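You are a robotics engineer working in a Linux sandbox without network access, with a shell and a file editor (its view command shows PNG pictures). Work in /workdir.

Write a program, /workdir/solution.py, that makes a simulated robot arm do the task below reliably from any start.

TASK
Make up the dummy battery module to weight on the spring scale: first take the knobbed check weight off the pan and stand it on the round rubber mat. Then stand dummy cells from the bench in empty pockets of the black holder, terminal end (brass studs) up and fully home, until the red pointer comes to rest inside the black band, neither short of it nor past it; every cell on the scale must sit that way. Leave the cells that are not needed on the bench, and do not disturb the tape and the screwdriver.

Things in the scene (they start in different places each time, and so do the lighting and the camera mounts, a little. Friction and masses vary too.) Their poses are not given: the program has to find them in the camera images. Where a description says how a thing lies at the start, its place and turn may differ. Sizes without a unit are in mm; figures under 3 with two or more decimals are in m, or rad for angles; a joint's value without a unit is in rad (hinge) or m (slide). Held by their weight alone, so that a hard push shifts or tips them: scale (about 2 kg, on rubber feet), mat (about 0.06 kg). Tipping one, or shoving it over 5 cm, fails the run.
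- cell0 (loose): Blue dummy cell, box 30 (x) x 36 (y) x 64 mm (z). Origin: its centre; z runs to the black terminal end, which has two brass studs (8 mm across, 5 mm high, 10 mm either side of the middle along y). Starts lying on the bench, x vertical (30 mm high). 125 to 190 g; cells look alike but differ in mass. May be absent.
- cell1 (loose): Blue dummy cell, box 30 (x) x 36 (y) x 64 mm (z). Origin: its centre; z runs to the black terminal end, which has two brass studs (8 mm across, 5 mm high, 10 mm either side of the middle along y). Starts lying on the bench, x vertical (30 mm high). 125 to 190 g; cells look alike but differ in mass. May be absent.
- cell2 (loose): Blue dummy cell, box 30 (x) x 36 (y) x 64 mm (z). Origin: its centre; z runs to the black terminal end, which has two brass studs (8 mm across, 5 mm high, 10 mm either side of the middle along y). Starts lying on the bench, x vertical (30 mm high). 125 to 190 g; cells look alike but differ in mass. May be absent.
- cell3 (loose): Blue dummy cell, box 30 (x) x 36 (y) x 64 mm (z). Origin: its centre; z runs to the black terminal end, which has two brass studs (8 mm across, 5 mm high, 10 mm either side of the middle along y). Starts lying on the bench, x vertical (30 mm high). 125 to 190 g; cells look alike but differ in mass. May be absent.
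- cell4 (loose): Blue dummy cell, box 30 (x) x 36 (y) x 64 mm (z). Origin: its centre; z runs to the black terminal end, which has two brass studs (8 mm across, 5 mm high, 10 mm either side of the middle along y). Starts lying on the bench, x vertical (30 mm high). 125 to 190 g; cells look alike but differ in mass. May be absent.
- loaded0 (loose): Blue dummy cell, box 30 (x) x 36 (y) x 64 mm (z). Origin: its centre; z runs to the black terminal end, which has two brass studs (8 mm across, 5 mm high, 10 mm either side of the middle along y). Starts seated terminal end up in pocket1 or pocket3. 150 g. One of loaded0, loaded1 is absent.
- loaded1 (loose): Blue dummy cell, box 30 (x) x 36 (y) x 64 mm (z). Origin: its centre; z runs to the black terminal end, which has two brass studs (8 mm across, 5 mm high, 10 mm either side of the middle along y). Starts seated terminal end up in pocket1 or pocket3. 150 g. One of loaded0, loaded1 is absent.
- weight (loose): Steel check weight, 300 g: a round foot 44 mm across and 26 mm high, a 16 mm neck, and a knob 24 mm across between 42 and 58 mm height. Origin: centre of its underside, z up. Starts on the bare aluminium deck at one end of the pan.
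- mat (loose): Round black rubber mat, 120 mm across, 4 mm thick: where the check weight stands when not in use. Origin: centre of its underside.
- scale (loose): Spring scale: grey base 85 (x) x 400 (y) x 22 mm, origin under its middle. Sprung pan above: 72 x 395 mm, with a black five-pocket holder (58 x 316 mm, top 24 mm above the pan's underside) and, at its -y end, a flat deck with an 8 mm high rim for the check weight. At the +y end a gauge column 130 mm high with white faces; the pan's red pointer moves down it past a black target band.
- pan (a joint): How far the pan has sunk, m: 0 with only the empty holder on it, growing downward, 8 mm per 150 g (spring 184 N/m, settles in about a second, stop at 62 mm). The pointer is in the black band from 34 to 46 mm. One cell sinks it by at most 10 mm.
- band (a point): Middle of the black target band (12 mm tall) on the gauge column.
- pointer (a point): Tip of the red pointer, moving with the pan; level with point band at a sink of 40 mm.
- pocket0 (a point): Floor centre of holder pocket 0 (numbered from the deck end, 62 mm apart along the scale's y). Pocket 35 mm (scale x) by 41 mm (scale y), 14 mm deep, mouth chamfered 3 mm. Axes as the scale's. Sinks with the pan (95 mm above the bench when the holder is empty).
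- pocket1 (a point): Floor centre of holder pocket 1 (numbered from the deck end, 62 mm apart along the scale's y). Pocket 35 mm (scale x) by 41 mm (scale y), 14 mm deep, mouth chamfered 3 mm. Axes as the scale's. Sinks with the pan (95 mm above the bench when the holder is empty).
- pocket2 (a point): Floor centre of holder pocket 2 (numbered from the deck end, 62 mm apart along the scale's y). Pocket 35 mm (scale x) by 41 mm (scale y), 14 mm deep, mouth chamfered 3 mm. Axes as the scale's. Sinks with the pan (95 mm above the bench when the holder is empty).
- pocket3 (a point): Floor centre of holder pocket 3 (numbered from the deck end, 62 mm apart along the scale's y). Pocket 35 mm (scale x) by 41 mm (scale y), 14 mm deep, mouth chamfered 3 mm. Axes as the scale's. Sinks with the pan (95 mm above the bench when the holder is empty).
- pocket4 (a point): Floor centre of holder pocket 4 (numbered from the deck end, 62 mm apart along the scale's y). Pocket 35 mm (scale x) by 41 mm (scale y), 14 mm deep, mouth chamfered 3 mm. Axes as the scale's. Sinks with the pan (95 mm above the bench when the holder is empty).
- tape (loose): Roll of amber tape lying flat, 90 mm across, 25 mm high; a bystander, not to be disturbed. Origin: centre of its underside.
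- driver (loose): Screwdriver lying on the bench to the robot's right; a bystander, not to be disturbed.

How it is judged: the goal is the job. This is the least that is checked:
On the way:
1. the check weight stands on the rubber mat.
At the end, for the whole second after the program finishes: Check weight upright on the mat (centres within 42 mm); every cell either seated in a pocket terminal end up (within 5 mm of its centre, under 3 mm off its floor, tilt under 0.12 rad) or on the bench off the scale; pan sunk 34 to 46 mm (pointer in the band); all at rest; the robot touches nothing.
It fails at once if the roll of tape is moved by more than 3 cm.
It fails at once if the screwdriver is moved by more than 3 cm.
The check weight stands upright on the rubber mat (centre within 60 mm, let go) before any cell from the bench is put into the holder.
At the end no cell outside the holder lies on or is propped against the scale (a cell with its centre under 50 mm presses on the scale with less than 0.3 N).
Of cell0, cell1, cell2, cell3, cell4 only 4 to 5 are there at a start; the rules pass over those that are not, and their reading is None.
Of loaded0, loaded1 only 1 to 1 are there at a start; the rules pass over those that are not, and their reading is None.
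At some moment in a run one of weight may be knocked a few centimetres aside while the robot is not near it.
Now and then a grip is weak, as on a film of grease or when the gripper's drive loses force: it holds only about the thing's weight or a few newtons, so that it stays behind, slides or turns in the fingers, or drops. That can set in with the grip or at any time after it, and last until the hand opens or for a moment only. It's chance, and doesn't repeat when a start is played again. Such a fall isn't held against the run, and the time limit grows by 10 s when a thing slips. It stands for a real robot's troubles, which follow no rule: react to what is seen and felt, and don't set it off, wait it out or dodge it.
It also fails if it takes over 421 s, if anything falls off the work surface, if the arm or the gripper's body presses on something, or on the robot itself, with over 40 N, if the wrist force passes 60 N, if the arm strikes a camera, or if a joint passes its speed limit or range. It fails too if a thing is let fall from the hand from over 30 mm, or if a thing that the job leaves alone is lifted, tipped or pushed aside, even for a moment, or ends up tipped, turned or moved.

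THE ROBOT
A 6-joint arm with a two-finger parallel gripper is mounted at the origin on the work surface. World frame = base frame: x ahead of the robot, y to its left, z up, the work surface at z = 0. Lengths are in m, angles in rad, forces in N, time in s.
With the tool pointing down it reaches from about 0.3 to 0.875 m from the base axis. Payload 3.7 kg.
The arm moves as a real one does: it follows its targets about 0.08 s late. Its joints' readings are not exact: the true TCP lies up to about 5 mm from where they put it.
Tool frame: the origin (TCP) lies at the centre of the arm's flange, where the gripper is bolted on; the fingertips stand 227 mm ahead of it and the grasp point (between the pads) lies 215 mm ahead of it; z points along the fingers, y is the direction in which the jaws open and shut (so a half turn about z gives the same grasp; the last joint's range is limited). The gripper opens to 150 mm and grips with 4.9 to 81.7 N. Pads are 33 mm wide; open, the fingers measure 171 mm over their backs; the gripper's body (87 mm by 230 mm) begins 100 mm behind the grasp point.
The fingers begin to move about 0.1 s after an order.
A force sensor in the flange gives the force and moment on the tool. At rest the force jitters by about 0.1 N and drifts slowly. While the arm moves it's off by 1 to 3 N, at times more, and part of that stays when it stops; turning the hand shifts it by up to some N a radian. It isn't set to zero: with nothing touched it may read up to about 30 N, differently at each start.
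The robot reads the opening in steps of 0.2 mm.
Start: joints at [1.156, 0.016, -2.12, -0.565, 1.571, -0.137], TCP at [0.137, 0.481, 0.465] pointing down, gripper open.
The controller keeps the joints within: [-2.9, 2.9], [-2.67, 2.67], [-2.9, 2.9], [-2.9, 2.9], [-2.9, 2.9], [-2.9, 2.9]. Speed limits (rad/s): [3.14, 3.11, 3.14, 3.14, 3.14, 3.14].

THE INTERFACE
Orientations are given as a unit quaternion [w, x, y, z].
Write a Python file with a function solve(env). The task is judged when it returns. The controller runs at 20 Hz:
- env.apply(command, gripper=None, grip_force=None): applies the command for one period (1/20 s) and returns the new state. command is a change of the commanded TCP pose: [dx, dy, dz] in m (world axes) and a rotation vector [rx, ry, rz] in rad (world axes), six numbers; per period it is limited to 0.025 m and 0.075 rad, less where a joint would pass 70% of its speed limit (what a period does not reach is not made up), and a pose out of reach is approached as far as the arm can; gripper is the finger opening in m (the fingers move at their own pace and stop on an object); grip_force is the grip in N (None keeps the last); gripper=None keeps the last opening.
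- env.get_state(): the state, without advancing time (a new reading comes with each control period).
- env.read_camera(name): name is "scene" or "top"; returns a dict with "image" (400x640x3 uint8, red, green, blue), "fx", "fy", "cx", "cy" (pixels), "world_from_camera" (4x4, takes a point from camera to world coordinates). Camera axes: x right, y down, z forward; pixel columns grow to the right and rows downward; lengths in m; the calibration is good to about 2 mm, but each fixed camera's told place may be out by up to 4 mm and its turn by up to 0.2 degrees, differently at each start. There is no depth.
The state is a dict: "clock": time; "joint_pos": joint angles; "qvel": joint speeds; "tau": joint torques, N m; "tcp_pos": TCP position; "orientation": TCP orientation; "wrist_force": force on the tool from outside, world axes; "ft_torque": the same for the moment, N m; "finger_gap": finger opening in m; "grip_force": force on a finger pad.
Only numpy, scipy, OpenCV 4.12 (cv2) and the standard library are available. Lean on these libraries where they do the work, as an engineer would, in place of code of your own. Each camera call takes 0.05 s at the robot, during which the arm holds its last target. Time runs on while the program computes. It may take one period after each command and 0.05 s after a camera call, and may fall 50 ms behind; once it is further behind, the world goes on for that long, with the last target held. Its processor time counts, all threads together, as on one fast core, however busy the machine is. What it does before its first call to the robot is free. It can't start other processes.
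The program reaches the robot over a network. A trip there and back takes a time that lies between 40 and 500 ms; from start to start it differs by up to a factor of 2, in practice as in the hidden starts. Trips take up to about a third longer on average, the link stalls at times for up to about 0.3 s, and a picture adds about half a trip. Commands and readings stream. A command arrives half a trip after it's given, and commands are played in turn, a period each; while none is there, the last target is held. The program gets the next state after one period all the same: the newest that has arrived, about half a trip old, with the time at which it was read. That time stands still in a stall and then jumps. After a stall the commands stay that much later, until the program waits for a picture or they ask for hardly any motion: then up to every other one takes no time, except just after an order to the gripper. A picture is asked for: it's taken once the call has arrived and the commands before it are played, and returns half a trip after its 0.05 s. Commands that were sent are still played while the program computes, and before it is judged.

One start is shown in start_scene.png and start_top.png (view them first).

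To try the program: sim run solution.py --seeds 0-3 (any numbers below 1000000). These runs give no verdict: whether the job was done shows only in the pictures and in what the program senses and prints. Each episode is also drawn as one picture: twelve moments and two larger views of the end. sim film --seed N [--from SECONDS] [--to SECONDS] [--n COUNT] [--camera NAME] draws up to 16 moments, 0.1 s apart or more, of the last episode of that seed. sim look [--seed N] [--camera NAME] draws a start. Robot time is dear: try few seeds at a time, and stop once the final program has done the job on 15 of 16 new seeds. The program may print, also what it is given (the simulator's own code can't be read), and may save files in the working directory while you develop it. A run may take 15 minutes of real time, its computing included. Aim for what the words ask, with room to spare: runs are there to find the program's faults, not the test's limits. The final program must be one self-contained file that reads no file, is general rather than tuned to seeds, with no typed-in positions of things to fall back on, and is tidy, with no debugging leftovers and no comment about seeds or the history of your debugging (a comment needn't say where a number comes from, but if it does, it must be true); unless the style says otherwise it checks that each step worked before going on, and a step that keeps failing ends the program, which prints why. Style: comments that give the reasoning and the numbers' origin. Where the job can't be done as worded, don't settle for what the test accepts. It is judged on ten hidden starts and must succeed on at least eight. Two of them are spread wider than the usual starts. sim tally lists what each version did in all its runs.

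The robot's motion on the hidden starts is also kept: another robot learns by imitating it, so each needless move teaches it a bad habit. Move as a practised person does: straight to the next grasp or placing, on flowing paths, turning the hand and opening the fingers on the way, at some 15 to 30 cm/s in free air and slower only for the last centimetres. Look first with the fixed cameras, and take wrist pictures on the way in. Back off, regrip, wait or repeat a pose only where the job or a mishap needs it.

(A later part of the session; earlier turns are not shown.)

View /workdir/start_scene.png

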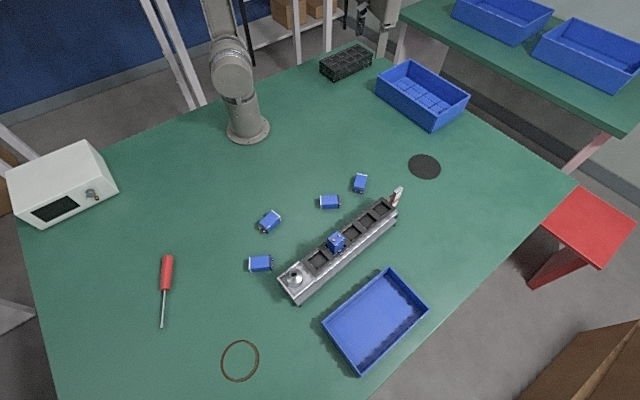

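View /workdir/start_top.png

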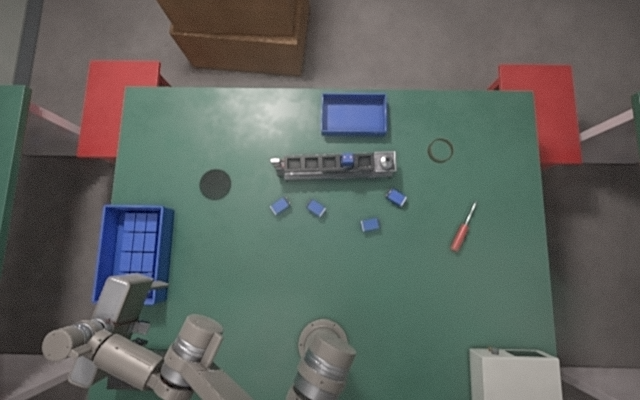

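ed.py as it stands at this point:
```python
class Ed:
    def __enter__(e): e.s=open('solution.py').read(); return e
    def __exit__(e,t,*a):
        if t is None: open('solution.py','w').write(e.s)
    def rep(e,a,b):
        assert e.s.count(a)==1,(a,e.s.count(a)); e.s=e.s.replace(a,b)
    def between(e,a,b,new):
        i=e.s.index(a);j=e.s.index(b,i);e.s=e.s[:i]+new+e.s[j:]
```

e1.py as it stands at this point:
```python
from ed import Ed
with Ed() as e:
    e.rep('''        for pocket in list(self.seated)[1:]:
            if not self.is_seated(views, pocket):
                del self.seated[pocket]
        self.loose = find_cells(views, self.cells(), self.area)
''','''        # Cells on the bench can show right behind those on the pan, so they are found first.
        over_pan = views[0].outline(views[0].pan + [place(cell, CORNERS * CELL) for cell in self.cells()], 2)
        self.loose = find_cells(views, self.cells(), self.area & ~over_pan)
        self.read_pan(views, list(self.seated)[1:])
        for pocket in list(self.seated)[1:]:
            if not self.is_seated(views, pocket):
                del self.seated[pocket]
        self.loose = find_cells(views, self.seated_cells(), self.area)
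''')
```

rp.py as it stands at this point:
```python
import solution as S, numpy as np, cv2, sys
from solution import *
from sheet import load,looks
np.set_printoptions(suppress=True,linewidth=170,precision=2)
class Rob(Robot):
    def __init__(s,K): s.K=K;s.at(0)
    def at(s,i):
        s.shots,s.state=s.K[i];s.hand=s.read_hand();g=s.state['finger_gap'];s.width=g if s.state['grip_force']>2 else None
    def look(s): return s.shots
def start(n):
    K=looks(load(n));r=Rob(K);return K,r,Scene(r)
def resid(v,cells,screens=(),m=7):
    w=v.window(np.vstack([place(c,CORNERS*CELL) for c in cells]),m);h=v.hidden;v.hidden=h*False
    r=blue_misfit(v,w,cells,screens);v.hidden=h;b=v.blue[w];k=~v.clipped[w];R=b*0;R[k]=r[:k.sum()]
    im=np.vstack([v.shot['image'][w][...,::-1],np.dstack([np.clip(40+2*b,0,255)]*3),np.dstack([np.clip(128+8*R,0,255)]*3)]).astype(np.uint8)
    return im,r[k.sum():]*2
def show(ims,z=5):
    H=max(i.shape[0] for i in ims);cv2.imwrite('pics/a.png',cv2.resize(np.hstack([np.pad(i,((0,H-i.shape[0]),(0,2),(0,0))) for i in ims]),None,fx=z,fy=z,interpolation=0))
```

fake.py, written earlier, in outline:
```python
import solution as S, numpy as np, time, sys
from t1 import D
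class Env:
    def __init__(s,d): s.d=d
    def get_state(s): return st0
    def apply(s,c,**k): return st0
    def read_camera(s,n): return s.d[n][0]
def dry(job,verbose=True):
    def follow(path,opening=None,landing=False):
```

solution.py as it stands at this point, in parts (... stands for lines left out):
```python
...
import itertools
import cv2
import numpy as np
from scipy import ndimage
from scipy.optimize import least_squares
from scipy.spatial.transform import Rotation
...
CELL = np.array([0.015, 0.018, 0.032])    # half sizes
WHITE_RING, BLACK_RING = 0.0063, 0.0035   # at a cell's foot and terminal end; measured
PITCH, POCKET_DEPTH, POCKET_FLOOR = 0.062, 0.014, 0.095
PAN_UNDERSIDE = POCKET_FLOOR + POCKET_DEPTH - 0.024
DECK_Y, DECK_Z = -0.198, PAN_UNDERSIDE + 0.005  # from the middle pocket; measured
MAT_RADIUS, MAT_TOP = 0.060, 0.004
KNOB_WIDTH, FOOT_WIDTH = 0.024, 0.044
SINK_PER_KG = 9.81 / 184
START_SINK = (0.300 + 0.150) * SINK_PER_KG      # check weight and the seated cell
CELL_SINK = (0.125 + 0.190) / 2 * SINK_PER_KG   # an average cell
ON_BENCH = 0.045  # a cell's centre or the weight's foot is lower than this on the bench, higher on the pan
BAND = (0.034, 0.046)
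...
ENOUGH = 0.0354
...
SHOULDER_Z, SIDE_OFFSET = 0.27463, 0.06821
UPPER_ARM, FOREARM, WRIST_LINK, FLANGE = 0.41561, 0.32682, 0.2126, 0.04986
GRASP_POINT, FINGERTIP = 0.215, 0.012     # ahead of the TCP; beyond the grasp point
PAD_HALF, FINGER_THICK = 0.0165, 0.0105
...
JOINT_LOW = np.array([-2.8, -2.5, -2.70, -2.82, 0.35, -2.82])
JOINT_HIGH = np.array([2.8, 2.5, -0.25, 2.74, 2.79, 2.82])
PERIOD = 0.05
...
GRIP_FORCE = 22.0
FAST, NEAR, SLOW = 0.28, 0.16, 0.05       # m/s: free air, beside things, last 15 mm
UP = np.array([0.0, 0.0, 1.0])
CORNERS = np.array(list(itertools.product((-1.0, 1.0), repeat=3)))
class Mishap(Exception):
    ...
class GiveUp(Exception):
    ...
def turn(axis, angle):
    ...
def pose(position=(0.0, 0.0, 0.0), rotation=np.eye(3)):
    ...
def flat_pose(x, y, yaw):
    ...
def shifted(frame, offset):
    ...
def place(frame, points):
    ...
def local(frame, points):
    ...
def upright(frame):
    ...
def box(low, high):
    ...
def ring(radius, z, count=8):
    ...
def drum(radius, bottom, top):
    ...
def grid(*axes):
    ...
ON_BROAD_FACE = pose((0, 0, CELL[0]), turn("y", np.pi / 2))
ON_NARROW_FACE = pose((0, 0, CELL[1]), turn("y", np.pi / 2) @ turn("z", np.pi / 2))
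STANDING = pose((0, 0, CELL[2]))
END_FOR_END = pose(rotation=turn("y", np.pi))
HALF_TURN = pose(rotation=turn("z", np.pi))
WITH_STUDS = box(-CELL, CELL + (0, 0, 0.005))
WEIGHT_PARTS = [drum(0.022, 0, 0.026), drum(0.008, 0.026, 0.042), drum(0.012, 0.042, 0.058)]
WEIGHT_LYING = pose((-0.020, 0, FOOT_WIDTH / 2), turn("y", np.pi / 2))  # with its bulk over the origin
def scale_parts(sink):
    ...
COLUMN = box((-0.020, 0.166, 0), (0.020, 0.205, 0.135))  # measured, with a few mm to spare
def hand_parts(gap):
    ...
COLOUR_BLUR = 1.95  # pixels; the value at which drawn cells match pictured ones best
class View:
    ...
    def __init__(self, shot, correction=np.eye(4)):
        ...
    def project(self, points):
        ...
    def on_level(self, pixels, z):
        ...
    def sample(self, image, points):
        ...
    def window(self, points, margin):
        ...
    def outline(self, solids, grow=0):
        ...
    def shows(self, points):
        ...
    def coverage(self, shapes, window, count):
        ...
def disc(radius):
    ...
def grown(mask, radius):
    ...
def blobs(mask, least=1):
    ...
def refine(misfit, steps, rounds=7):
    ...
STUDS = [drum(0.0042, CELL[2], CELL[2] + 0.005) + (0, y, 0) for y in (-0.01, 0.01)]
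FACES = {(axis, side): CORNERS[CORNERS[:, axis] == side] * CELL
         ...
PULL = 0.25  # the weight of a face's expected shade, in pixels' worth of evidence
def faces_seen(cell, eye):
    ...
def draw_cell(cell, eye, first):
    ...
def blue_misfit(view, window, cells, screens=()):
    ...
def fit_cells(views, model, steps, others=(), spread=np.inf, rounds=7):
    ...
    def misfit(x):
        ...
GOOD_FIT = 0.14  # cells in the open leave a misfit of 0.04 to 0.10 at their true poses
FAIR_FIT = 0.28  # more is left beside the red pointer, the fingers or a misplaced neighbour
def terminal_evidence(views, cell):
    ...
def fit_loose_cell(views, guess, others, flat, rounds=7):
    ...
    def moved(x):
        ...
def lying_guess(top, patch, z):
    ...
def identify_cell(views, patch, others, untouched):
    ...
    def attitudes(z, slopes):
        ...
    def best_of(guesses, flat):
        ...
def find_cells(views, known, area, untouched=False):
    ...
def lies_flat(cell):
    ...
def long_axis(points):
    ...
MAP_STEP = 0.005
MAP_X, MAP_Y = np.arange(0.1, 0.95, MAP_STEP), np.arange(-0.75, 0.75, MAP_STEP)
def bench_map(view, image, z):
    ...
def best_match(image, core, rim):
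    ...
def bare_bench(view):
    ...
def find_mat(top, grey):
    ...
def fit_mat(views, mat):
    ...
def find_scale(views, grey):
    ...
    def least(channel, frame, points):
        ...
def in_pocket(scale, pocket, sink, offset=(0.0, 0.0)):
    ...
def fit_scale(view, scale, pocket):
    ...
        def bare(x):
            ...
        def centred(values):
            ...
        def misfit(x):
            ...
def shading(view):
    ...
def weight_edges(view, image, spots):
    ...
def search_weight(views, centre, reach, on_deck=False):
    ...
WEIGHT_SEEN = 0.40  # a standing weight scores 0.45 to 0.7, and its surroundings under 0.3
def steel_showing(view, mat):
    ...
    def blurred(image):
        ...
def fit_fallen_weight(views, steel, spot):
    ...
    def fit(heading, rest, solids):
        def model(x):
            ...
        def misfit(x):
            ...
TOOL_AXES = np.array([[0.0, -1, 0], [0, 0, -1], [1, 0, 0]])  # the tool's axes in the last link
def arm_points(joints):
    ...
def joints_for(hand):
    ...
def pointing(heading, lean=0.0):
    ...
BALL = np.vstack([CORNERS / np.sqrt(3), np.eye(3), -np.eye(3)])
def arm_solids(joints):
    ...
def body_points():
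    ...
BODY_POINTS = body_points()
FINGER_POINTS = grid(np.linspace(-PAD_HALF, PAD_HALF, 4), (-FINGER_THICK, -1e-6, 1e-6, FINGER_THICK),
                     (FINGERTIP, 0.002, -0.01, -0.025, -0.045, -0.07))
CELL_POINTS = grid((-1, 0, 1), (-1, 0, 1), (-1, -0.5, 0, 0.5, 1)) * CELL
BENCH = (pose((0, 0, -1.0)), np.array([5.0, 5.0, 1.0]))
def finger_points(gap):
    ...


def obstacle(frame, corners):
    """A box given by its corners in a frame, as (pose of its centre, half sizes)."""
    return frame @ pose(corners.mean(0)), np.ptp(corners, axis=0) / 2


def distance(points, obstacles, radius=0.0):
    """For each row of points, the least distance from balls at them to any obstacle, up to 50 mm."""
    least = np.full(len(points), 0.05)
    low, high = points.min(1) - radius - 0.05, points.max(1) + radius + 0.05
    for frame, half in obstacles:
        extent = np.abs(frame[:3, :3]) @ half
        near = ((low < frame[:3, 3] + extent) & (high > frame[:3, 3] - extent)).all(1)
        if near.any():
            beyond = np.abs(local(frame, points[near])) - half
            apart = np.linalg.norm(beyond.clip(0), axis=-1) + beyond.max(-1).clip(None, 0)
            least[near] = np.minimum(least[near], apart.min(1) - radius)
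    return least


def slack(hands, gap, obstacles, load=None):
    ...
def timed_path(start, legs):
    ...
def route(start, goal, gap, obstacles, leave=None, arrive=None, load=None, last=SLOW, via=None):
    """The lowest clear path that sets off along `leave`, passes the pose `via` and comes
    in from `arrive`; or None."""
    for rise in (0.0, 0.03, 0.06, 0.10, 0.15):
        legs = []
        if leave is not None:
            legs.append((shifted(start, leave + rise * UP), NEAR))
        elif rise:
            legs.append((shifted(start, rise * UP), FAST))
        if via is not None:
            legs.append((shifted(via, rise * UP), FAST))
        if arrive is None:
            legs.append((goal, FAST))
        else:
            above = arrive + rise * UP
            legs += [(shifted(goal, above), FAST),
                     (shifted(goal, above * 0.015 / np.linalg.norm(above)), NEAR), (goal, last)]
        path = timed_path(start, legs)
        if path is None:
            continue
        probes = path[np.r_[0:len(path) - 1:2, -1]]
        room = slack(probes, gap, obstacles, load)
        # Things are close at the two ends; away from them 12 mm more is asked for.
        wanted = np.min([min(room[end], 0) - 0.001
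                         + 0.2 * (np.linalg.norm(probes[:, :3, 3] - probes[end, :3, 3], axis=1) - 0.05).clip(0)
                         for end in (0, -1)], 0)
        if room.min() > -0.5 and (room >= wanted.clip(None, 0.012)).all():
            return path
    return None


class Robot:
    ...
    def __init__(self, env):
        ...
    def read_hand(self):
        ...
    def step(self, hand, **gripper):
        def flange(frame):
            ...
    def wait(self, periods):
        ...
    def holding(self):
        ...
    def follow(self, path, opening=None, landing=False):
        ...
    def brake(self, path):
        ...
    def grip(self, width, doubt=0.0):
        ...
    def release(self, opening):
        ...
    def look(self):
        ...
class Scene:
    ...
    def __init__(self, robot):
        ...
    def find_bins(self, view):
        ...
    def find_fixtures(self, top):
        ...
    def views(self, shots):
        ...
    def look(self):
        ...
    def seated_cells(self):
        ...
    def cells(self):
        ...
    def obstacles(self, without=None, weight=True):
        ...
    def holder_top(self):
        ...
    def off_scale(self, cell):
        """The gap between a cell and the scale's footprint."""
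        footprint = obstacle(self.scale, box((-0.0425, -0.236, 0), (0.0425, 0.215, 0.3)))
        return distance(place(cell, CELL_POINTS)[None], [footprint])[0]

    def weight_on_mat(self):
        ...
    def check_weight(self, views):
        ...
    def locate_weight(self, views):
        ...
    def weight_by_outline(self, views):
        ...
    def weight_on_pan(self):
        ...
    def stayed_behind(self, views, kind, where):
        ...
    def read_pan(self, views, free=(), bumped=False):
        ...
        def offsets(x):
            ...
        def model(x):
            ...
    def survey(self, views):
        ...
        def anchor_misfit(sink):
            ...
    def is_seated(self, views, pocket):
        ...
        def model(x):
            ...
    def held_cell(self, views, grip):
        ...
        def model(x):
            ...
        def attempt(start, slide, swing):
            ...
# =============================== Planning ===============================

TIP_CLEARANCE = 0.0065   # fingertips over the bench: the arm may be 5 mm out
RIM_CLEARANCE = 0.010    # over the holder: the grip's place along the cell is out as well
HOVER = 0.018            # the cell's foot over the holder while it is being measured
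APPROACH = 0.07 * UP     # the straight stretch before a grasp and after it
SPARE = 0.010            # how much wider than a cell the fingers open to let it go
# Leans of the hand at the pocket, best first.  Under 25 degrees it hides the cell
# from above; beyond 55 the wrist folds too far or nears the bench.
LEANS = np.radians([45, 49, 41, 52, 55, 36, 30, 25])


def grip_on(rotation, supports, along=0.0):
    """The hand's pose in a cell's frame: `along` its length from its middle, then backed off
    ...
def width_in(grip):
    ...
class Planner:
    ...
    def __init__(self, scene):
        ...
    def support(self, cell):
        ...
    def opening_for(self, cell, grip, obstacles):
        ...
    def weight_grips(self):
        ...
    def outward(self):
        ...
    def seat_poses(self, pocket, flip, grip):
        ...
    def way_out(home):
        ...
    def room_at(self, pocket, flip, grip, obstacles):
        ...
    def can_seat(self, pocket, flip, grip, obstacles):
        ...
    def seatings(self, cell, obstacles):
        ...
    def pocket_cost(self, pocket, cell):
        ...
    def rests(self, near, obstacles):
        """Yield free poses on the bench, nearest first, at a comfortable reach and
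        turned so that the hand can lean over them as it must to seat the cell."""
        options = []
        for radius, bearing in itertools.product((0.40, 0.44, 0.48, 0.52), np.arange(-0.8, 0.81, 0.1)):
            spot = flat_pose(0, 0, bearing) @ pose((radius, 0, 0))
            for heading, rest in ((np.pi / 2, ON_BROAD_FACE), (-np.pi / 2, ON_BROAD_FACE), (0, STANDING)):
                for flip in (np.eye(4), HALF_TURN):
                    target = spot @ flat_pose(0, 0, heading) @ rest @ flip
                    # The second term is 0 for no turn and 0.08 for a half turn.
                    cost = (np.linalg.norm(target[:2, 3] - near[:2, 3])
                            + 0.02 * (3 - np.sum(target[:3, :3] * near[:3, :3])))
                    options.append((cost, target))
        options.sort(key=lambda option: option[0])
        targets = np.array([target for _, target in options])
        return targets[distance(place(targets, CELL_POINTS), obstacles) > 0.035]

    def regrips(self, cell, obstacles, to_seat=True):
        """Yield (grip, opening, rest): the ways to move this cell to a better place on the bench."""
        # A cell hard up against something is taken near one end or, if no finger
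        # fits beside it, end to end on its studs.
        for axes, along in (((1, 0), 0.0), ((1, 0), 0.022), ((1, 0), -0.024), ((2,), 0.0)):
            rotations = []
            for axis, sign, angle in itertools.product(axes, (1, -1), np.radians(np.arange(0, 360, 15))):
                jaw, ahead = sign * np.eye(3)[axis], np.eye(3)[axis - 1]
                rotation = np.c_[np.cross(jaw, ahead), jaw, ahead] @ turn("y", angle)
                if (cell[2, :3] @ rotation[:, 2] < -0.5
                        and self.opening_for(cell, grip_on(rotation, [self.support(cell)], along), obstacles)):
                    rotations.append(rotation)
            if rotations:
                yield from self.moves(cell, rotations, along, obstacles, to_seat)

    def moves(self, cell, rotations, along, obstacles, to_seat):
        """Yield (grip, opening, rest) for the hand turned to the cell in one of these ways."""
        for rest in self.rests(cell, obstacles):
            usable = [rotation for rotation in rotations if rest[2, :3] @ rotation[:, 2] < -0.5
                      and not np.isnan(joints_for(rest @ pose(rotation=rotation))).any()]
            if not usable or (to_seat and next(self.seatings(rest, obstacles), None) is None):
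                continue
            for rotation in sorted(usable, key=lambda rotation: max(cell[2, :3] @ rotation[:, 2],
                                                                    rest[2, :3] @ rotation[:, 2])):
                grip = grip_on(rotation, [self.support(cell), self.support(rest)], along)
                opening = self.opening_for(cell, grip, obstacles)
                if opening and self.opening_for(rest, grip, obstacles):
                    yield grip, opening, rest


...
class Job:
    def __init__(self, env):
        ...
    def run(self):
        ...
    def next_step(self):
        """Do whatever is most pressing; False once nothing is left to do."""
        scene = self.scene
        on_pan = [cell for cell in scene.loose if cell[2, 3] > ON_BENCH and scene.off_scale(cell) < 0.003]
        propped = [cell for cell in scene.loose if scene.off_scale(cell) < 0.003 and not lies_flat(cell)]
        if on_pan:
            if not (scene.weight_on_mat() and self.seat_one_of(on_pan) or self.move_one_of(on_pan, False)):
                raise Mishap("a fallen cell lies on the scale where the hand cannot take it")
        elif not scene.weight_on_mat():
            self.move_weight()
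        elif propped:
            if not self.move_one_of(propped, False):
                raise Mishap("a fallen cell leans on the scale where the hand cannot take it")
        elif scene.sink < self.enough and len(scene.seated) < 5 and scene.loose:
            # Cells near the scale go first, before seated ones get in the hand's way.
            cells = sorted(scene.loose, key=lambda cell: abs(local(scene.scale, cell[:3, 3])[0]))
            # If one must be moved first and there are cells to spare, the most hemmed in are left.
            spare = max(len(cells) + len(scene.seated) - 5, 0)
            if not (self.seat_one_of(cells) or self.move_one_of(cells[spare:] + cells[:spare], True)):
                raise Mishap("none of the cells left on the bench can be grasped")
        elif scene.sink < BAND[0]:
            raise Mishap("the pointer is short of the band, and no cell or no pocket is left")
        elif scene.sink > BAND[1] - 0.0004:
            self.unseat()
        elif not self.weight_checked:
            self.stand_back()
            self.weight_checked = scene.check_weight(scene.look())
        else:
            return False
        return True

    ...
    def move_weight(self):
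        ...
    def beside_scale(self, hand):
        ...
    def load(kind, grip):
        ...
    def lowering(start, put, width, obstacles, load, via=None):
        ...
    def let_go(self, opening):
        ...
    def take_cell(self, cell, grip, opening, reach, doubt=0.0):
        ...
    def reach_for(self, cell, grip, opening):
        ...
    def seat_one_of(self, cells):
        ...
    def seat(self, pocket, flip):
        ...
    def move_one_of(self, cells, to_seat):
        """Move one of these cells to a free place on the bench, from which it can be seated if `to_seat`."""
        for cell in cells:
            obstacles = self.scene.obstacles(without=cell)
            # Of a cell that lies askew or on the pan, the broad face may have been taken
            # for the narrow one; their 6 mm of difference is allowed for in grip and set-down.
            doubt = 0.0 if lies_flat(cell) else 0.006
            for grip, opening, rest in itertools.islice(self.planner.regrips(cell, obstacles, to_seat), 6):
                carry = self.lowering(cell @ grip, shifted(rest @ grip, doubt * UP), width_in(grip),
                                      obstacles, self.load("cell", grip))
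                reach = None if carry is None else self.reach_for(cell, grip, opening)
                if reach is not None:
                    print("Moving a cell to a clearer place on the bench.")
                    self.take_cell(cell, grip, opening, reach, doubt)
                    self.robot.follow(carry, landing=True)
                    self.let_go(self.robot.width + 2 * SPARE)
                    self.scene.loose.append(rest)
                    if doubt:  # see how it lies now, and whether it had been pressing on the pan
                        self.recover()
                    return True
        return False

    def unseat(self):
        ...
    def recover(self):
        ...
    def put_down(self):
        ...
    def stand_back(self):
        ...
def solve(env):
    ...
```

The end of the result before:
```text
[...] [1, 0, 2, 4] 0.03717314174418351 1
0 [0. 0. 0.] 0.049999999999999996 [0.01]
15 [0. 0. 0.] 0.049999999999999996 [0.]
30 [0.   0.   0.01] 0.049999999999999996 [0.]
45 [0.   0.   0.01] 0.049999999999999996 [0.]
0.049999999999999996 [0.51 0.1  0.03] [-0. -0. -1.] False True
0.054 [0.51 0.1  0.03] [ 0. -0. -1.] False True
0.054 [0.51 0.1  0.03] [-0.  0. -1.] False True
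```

```bash
cd /workdir && cat > e1.py <<'E'
from ed import Ed
with Ed() as e:
    e.rep('''        # Things are close at the two ends; away from them 12 mm more is asked for.
        wanted = np.min([min(room[end], 0) - 0.001
''','''        # Things are close at the two ends, and a cell drawn from a pocket even passes
        # through the holder's box.  Away from the ends 12 mm more is asked for.
        wanted = np.min([1.3 * min(room[end], 0) - 0.001
''')
    e.rep('''            for heading, rest in ((np.pi / 2, ON_BROAD_FACE), (-np.pi / 2, ON_BROAD_FACE), (0, STANDING)):
                for flip in (np.eye(4), HALF_TURN):
''','''            for heading, rest in [(0, STANDING), *itertools.product((np.pi / 2, -np.pi / 2),
                                                                    (ON_BROAD_FACE, ON_NARROW_FACE))]:
                for flip in (np.eye(4), HALF_TURN):
''')
    e.rep('''        """Yield free poses on the bench, nearest first''','''        """Free poses on the bench, nearest first''')
    e.rep('''            if not usable or (to_seat and next(self.seatings(rest, obstacles), None) is None):
                continue
''','''            if not usable:
                continue
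            if not (next(self.seatings(rest, obstacles), None) if to_seat else self.scene.off_scale(rest) > ROOMY):
                continue
''')
    e.rep('''# Leans of the hand at the pocket''','''ROOMY = 0.12             # so far from the scale, the hand's body (115 mm each way) passes it
# Leans of the hand at the pocket''')
    e.rep('''            if not (self.seat_one_of(cells) or self.move_one_of(cells[spare:] + cells[:spare], True)):
''','''            # One that has fallen on a narrow face by the scale may need two moves.
            cramped = [cell for cell in cells if scene.off_scale(cell) < ROOMY]
            if not (self.seat_one_of(cells) or self.move_one_of(cells[spare:] + cells[:spare], True)
                    or self.move_one_of(cramped, False)):
''')
    e.rep('''        """Move one of these cells to a free place on the bench, from which it can be seated if `to_seat`."""''',
    '''        """Move one of these cells on the bench: to where it can be seated from if
        `to_seat`, otherwise just well clear of the scale."""''')
    e.rep("def regrips(self, cell, obstacles, to_seat=True):","def regrips(self, cell, obstacles, to_seat):")
E
python3 e1.py; cat > t39.py <<'E'
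from rp import *
from fake import dry
import time
def job_for(n,i):
    K,r,sc=start(n);r.at(i);sc.survey(sc.look());j=Job.__new__(Job);j.robot,j.scene,j.planner=r,sc,Planner(sc);j.enough=ENOUGH;j.weight_checked=True;j.recover=lambda:0
    return j
print(dry(job_for(27,12)))
print(dry(job_for(27,4)))
print(dry(job_for(25,4)))
S.BAND=(.024,.036);j=job_for(24,-1);j.enough=.03;print(dry(j))
E
python3 t39.py | grep -v Pocket
cat > fall.py <<'E'
# planner dry run with a cell fallen somewhere near the scale, all cells needed
from fake import *
import glob,pickle
from multiprocessing import Pool
S.print=lambda *a:None
DD=[pickle.load(open(f,'rb')) for f in sorted(glob.glob('st/*.pkl'))]
def one(k):
    rng=np.random.default_rng(k);job=S.Job(Env(DD[k%36]));sc=job.scene;sc.weight=S.pose(sc.mat);sc.sink=.008;job.recover=lambda:0
    sc.loose=sc.loose[:3];kind=rng.choice(3,p=[.45,.4,.15]);flip=rng.random()<.3
    while 1:
        x=rng.choice([rng.uniform(-.2,-.05),rng.uniform(.05,.12)],p=[.75,.25]);y=rng.uniform(-.2,.2);a=rng.uniform(-3.14,3.14)
        c=sc.scale@S.flat_pose(x,y,a)@[S.ON_BROAD_FACE,S.ON_NARROW_FACE,S.STANDING][kind]@(S.END_FOR_END if flip else np.eye(4))
        if S.distance(S.place(c,S.CELL_POINTS)[None],sc.obstacles())[0]>.002:break
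    sc.loose.append(c);ev,ts,T=dry(job)
    return int(kind),bool(flip),np.round([x,y,a],2).tolist(),round(sc.scale[0,3],2),len(ev),ev[-1],max(ts+[0])
if __name__=='__main__':
    R=Pool(4).map(one,range(108));bad=[r for r in R if isinstance(r[5],str)];print(len(bad),max(r[-1] for r in R),max(r[4] for r in R))
    for r in bad:print(r)
E
python3 fall.py
```

```text
(['none of the cells left on the bench can be grasped'], [], 0)
Moving a cell to a clearer place on the bench.
Moving a cell to a clearer place on the bench.
Moving a cell to a clearer place on the bench.
([(15, 60), (45, 60), (15, 60), (45, 60), (0, 60), (49, 60), 'none of the cells left on the bench can be grasped'], [0.27, 0.05, 0.34, 0.03, 0.31, 0.03], 37.0)
Moving a cell to a clearer place on the bench.
([(45, 60), (45, 60), (41, 60), (0, 60), (45, 60)], [0.04, 0.06, 0.05, 0.1, 0.03], 37.5)
(['the pointer is past the band, and the last cell cannot be taken out'], [], 0)
20 2.71 8
(1, False, [0.08, 0.05, 1.09], np.float64(0.6), 5, 'none of the cells left on the bench can be grasped', 0.28)
(1, False, [-0.08, 0.15, -3.11], np.float64(0.57), 6, 'none of the cells left on the bench can be grasped', 0.38)
(2, True, [-0.08, -0.15, 1.19], np.float64(0.6), 7, 'none of the cells left on the bench can be grasped', 0.46)
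(1, False, [0.08, 0.11, 2.16], np.float64(0.61), 6, 'none of the cells left on the bench can be grasped', 0.35)
(1, False, [-0.09, 0.19, -0.48], np.float64(0.65), 4, 'none of the cells left on the bench can be grasped', 0.04)
(0, False, [-0.06, -0.06, 1.61], np.float64(0.6), 5, 'none of the cells left on the bench can be grasped', 0.22)
(1, True, [0.09, -0.18, 2.1], np.float64(0.64), 5, 'none of the cells left on the bench can be grasped', 0.32)
(1, False, [-0.12, -0.03, -0.88], np.float64(0.61), 7, 'none of the cells left on the bench can be grasped', 0.97)
(1, False, [-0.07, 0.1, 1.84], np.float64(0.57), 6, 'none of the cells left on the bench can be grasped', 0.27)
(1, False, [-0.09, -0.12, -0.11], np.float64(0.65), 5, 'none of the cells left on the bench can be grasped', 0.33)
(0, True, [0.12, 0.02, 2.94], np.float64(0.63), 7, 'none of the cells left on the bench can be grasped', 0.52)
(1, False, [-0.08, 0.17, 0.09], np.float64(0.68), 4, 'none of the cells left on the bench can be grasped', 0.02)
(1, False, [0.09, 0.08, -2.32], np.float64(0.63), 7, 'none of the cells left on the bench can be grasped', 0.56)
(1, False, [-0.13, 0.11, 1.29], np.float64(0.6), 5, 'none of the cells left on the bench can be grasped', 0.89)
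(0, True, [0.1, 0.1, 2.68], np.float64(0.61), 7, 'none of the cells left on the bench can be grasped', 0.63)
(1, False, [0.11, 0.1, 2.46], np.float64(0.61), 7, 'none of the cells left on the bench can be grasped', 0.46)
(2, True, [-0.14, 0.0, 0.75], np.float64(0.57), 6, 'none of the cells left on the bench can be grasped', 0.14)
(1, True, [-0.11, 0.12, 2.89], np.float64(0.61), 7, 'none of the cells left on the bench can be grasped', 0.45)
(1, False, [-0.08, -0.1, -0.0], np.float64(0.62), 6, 'none of the cells left on the bench can be grasped', 0.42)
(1, False, [-0.12, 0.02, 1.47], np.float64(0.6), 5, 'none of the cells left on the bench can be grasped', 0.24)
```

```bash
cd /workdir && cat > t40.py <<'E'
exec(open('t39.py').read().split('print(dry')[0])
np.set_printoptions(precision=3)
j=job_for(27,12);sc,pl=j.scene,j.planner;c=sc.loose[0];ob=sc.obstacles(without=c)
print(local(sc.scale,c[:3,3]),sc.off_scale(c))
for sign in(1,-1):
  for a in range(0,360,15):
    jaw,ahead=sign*np.eye(3)[0],np.eye(3)[-1];R=np.c_[np.cross(jaw,ahead),jaw,ahead]@turn('y',np.radians(a))
    if c[2,:3]@R[:,2]<-.5:
        g=grip_on(R,[pl.support(c)]);print(sign,a,(c@g)[:3,2],pl.opening_for(c,g,ob),slack((c@g)[None],.045,ob))
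for g,o,rest in itertools.islice(pl.regrips(c,ob,False),3): print(o,rest[:3,3],(c@g)[:3,2],Job.lowering(c@g,rest@g,.036,ob,Job.load('cell',g)) is not None,j.reach_for(c,g,o) is not None)
j=job_for(24,-1);sc,pl=j.scene,j.planner
sc.loose.append(sc.seated_cells()[-1]);sc.seated.popitem();c=sc.loose[-1];ob=sc.obstacles(without=c)
g,o,rest=next(pl.regrips(c,ob,False))
os_=S.slack
def sl(*a): r=os_(*a);print((r*1e3).round(1));return r
S.slack=sl
Job.lowering(c@g,rest@g,.036,ob,Job.load('cell',g))
E
python3 t40.py
```

```text
[-0.08   0.145  0.018] 0.003011029465442079
1 45 [-0.7   -0.1   -0.707] None [-0.023]
1 60 [-0.495 -0.071 -0.866] None [-0.023]
1 75 [-0.256 -0.037 -0.966] None [-0.007]
1 90 [-0.  0. -1.] 0.054 [0.003]
1 105 [ 0.256  0.037 -0.966] 0.054 [0.003]
1 120 [ 0.495  0.071 -0.866] 0.054 [0.003]
1 135 [ 0.7    0.1   -0.707] None [-1.]
1 150 [ 0.857  0.123 -0.5  ] None [-1.]
-1 210 [ 0.857  0.123 -0.5  ] None [-1.]
-1 225 [ 0.7    0.1   -0.707] None [-1.]
-1 240 [ 0.495  0.071 -0.866] None [-1.]
-1 255 [ 0.256  0.037 -0.966] None [-1.]
-1 270 [-0.  0. -1.] None [-1.]
-1 285 [-0.256 -0.037 -0.966] None [-1.]
-1 300 [-0.495 -0.071 -0.866] None [-1.]
-1 315 [-0.7   -0.1   -0.707] None [-1.]
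-1 330 [-0.857 -0.123 -0.5  ] None [-1.]
Traceback (most recent call last):
  File "/workdir/t40.py", line 13, in <module>
    g,o,rest=next(pl.regrips(c,ob,False))
             ~~~~^^^^^^^^^^^^^^^^^^^^^^^^
StopIteration
```

```bash
cd /workdir && cat > e1.py <<'E'
from ed import Ed
with Ed() as e:
    e.between('''def distance(points''','''    for frame, half in obstacles:''','''def distance(points, obstacles, radius=0.0, most=0.05):
    """For each row of points, the least distance from balls at them to any obstacle, up to `most`."""
    least = np.full(len(points), most)
    low, high = points.min(1) - radius - most, points.max(1) + radius + most
''')
    e.rep("[None], [footprint])[0]","[None], [footprint], most=1.0)[0]")
    e.rep("ROOMY = 0.12             # so far from the scale, the hand's body (115 mm each way) passes it","ROOMY = 0.10             # a cell so far off the scale lets the hand's body (115 mm each way) pass it")
E
python3 e1.py; python3 t39.py | grep "^("; python3 fall.py
```

```text
([(0, 54), (45, 54), (30, 60)], [0.4, 0.36, 0.03], 19.3)
([(15, 60), (45, 60), (15, 60), (45, 60), (0, 60), (49, 60), (0, 54), (45, 54), (30, 60)], [0.33, 0.05, 0.42, 0.04, 0.35, 0.03, 0.37, 0.31, 0.03], 55.0)
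([(45, 60), (45, 60), (41, 60), (0, 60), (45, 60)], [0.05, 0.06, 0.05, 0.15, 0.07], 37.5)
([(0, 50)], [0.1], 4.5)
7 3.29 9
(1, False, [0.08, 0.05, 1.09], np.float64(0.6), 5, 'none of the cells left on the bench can be grasped', 0.36)
(2, True, [-0.08, -0.15, 1.19], np.float64(0.6), 7, 'none of the cells left on the bench can be grasped', 0.58)
(0, False, [-0.06, -0.06, 1.61], np.float64(0.6), 5, 'none of the cells left on the bench can be grasped', 0.29)
(1, False, [-0.07, 0.1, 1.84], np.float64(0.57), 6, 'none of the cells left on the bench can be grasped', 0.37)
(0, True, [0.12, 0.02, 2.94], np.float64(0.63), 7, 'none of the cells left on the bench can be grasped', 0.65)
(1, False, [0.09, 0.08, -2.32], np.float64(0.63), 7, 'none of the cells left on the bench can be grasped', 0.7)
(0, True, [0.1, 0.1, 2.68], np.float64(0.61), 7, 'none of the cells left on the bench can be grasped', 0.81)
```

```bash
cd /workdir && (cat solution.py devtail.py; echo "BAND=(.024,.036);ENOUGH=.030") > over.py; sim run over.py --seeds 22 | grep -v "^     "; awk 'length>115{print FILENAME": "FNR": "length}' solution.py; python3 - <<'E'
import ast,re,collections
s=open('solution.py').read();t=ast.parse(s)
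names=set()
for n in ast.walk(t):
    if isinstance(n,(ast.FunctionDef,ast.ClassDef)): names.add(n.name)
    if isinstance(n,ast.Name) and isinstance(n.ctx,ast.Store): names.add(n.id)
    if isinstance(n,ast.Attribute) and isinstance(n.ctx,ast.Store): names.add(n.attr)
print([n for n in names if len(re.findall(r'\b'+n+r'\b',s))<2])
for f in ast.walk(t):
    if isinstance(f,ast.FunctionDef):
        used={n.id for n in ast.walk(f) if isinstance(n,ast.Name) and isinstance(n.ctx,ast.Load)}
        st={n.id for n in ast.walk(f) if isinstance(n,ast.Name) and isinstance(n.ctx,ast.Store)}|{a.arg for a in f.args.args}
        if st-used-{'_','self'}: print(f.name,st-used)
E
grep -n -i "seed\|debug\|todo\|earlier version\|used to" solution.py
```

```text
seed 22: ran (62.68 s, 3.76 s of it while the program computed)
  peaks (forces smoothed over 0.04 s; joint_speed as a share of its limit): {'wrist_N': 8.52, 'joint_speed': 0.48}
  printed:
    Pocket 0 filled; the pan has sunk 18.0 mm.
    Pocket 2 filled; the pan has sunk 27.0 mm.
    Pocket 4 filled; the pan has sunk 36.9 mm.
    Moving a cell to a clearer place on the bench.
    Done: the check weight is on the mat, and 3 cells sink the pan 27.1 mm (band: 34 to 46 mm).
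    runs/r028_31159.pkl
seed 22 drawn, picture: /workdir/pics/film_103_22.png
1 run
solution.py: 423: 118
solution.py: 470: 118
solution.py: 529: 120
solution.py: 1006: 118
solution.py: 1188: 116
solution.py: 1643: 116
[]
```

```bash
cd /workdir && for n in 423 470 529 1006 1188 1643; do sed -n "${n},$((n+1))p" solution.py; echo; done; sed -n '/^def search_weight/,/^# =.* The arm/p' solution.py; sed -n '/    def check_weight/,/    def read_pan/p' solution.py
```

```text
                for rest in (ON_BROAD_FACE, ON_NARROW_FACE, STANDING) for angle in (0, np.pi / 2) for slope in slopes]


        misfit, cell = identify_cell(views, patch, known + found + [lying_guess(top, other, 0.015) for other in rest],
                                     untouched)

    contrast = sum(side * np.log(view.sample(view.bright, spots[:, None] + ring(MAT_RADIUS + side * 0.002, 0, 32)) + 10)
                   for view in views for side in (1, -1))

        self.scale = pose(np.mean(seen, 0)[:3, 3], Rotation.from_matrix(np.array(seen)[:, :3, :3]).mean().as_matrix())
        self.corrections = [self.scale @ np.linalg.inv(frame) for frame in seen]

            span = np.vstack([place(in_pocket(self.scale, self.anchor, end), CORNERS * CELL) for end in (0, 0.062)])
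            return sum(np.sum(blue_misfit(view, view.window(span, 3), [cell]) ** 2) for view in views)

        if misfit > FAIR_FIT or abs(scene.sink - before - CELL_SINK) > 0.0035 or not scene.is_seated(views, pocket):
            raise Mishap(f"the cell does not look seated in pocket {pocket}")

def search_weight(views, centre, reach, on_deck=False):
    """(score, place) of the best match for a standing check weight near `centre`.

    Off the deck, the first picture is taken away, and the mat's rim with it.
    On the deck, steel on aluminium shows faintly, so the contrast is raised.
    """
    images = [2.5 * shading(view) if on_deck else shading(view) - shading(view.first) for view in views]
    for span, step in ((reach, 0.003), (0.003, 0.001)):
        spots = centre + grid(*[np.arange(-span, span + step / 2, step)] * 2, [0])
        scores = np.mean([weight_edges(view, image, spots) for view, image in zip(views, images)], 0)
        centre = spots[scores.argmax()]
    return scores.max(), centre


WEIGHT_SEEN = 0.40  # a standing weight scores 0.45 to 0.7, and its surroundings under 0.3


def steel_showing(view, mat):
    """How much of each pixel has turned to steel since the first picture, and how much could.

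    Steel takes the green from the bench, which a shadow hardly does, and is brighter than the mat.
    """
    def blurred(image):
        return cv2.GaussianBlur(np.float32(image), (13, 13), COLOUR_BLUR)

    before, now = (seen.green / blurred(seen.bright + 10) for seen in (view.first, view))
    usual = np.median(before[view.first.green > 15])
    on_mat = view.outline([mat + ring(MAT_RADIUS, 0, 32)])
    brighter = ((shading(view) - shading(view.first) - 0.1) / 0.15).clip(0, 1)
    return (((before - now) / usual).clip(0) + blurred(brighter * on_mat),
            (before / usual).clip(0) + blurred(on_mat))


def fit_fallen_weight(views, steel, spot):
    """Misfit and pose of the weight near `spot`, standing or lying on its foot's side, by its outline."""
    windows = [view.window(spot + 0.045 * CORNERS, 2) for view in views]
    signal = np.linalg.norm(np.concatenate([seen[window].ravel() for (seen, _), window in zip(steel, windows)]))

    def fit(heading, rest, solids):
        def model(x):
            return pose(spot + (x[0], x[1], 0), turn("z", heading + x[2])) @ rest

        def misfit(x):
            shapes = [(place(model(x), solid), 1) for solid in solids]
            parts = [(seen[window] - could[window] * view.coverage(shapes, window, 2)[..., 1]).ravel()
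                     for view, (seen, could), window in zip(views, steel, windows)]
            return np.concatenate(parts + [x[2:]])  # the last keeps a standing weight from spinning

        x, left = refine(misfit, (0.001, 0.001, 0.04))
        return np.linalg.norm(left) / signal, model(x)

    # Standing on the mat, the foot's side mirrors the black rubber and hardly shows.
    standing = [drum(0.022, 0.018 if spot[2] else 0, 0.026)] + WEIGHT_PARTS[1:]
    fits = [fit(heading, WEIGHT_LYING, WEIGHT_PARTS) for heading in np.arange(6) * np.pi / 3]
    return min(fits + [fit(0, np.eye(4), standing)], key=lambda found: found[0])


# ================================ The arm ================================
    def check_weight(self, views):
        """Look for the weight where it was left.  False if the arm hides too much to tell."""
        clear = [view for view in views if view.shows(place(self.weight, WEIGHT_PARTS[0]))]
        # One camera can confirm that it has stayed; finding it elsewhere takes both.
        for reach in (0.006, 0.072)[:len(clear)]:
            score, spot = search_weight(clear, self.weight[:3, 3], reach, self.weight[2, 3] > ON_BENCH)
            if score > WEIGHT_SEEN:
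                self.weight = pose(spot)
                return True
        if len(clear) == 2:
            raise Mishap("the check weight is not where it was left")
        return False

    def locate_weight(self, views):
        """Find the weight: on the deck, on the mat, or wherever it may have fallen."""
        score, spot = search_weight(views, self.mat, 0.072)
        if score < WEIGHT_SEEN and self.weight_on_pan():
            # The deck's rim leaves it some 12 mm of play each way.  It shows faintly
            # there, but the sunken pan speaks for it, so a lower score will do.
            score, spot = search_weight(views, place(self.scale, (0, DECK_Y, DECK_Z - self.sink)), 0.012, True)
            score += 0.1
        # Its rims place a standing weight best, but only its outline tells whether it does stand.
        misfit, fallen = self.weight_by_outline(views)
        if misfit < 0.6 and (score < WEIGHT_SEEN or not upright(fallen)):
            self.weight = fallen
        elif score > WEIGHT_SEEN:
            self.weight = pose(spot)
        else:
            raise Mishap("the check weight is not to be seen anywhere")

    def weight_by_outline(self, views):
        """Misfit and pose of the best match for the weight among the things that have appeared."""
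        steel = []
        for view in views:
            known = [place(cell, CORNERS * CELL) for cell in self.cells()] + view.pan
            clear = ~(view.outline(known, 2) | view.hidden)
            steel.append([image * clear for image in steel_showing(view, self.mat)])
        fits = []
        # The weight covers 120 pixels or more of the top view, unless partly hidden.
        for patch in blobs((steel[0][0] > 0.5) & self.area, 50):
            spot = views[0].on_level(patch.mean(0), 0.025)
            spot[2] = MAT_TOP * (np.linalg.norm((spot - self.mat)[:2]) < MAT_RADIUS)
            fits.append(fit_fallen_weight(views, steel, spot))
        return min(fits, key=lambda found: found[0], default=(np.inf, None))

    def weight_on_pan(self):
        """Whether the pan has sunk further than its cells explain; the weight adds 16 mm."""
        return self.sink > CELL_SINK * sum(cell[2, 3] > ON_BENCH for cell in self.cells()) + 0.008

    def stayed_behind(self, views, kind, where):
        """Whether a thing that slipped from the fingers is still `where` it was gripped."""
        self.read_pan(views)
        if kind == "weight":
            on_deck = where[2, 3] > ON_BENCH
            return upright(where) and on_deck == self.weight_on_pan() and self.check_weight(views)
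        clear = [view for view in views if view.shows(place(where, CELL_POINTS))]
        if not clear or where[2, 3] > ON_BENCH:
            return False
        misfit, cell = fit_loose_cell(clear, where, self.cells(), True)
        if misfit > GOOD_FIT or np.linalg.norm(cell[:3, 3] - where[:3, 3]) > 0.015:
            return False
        self.loose.append(cell)
        return True

    def read_pan(self, views, free=(), bumped=False):
```

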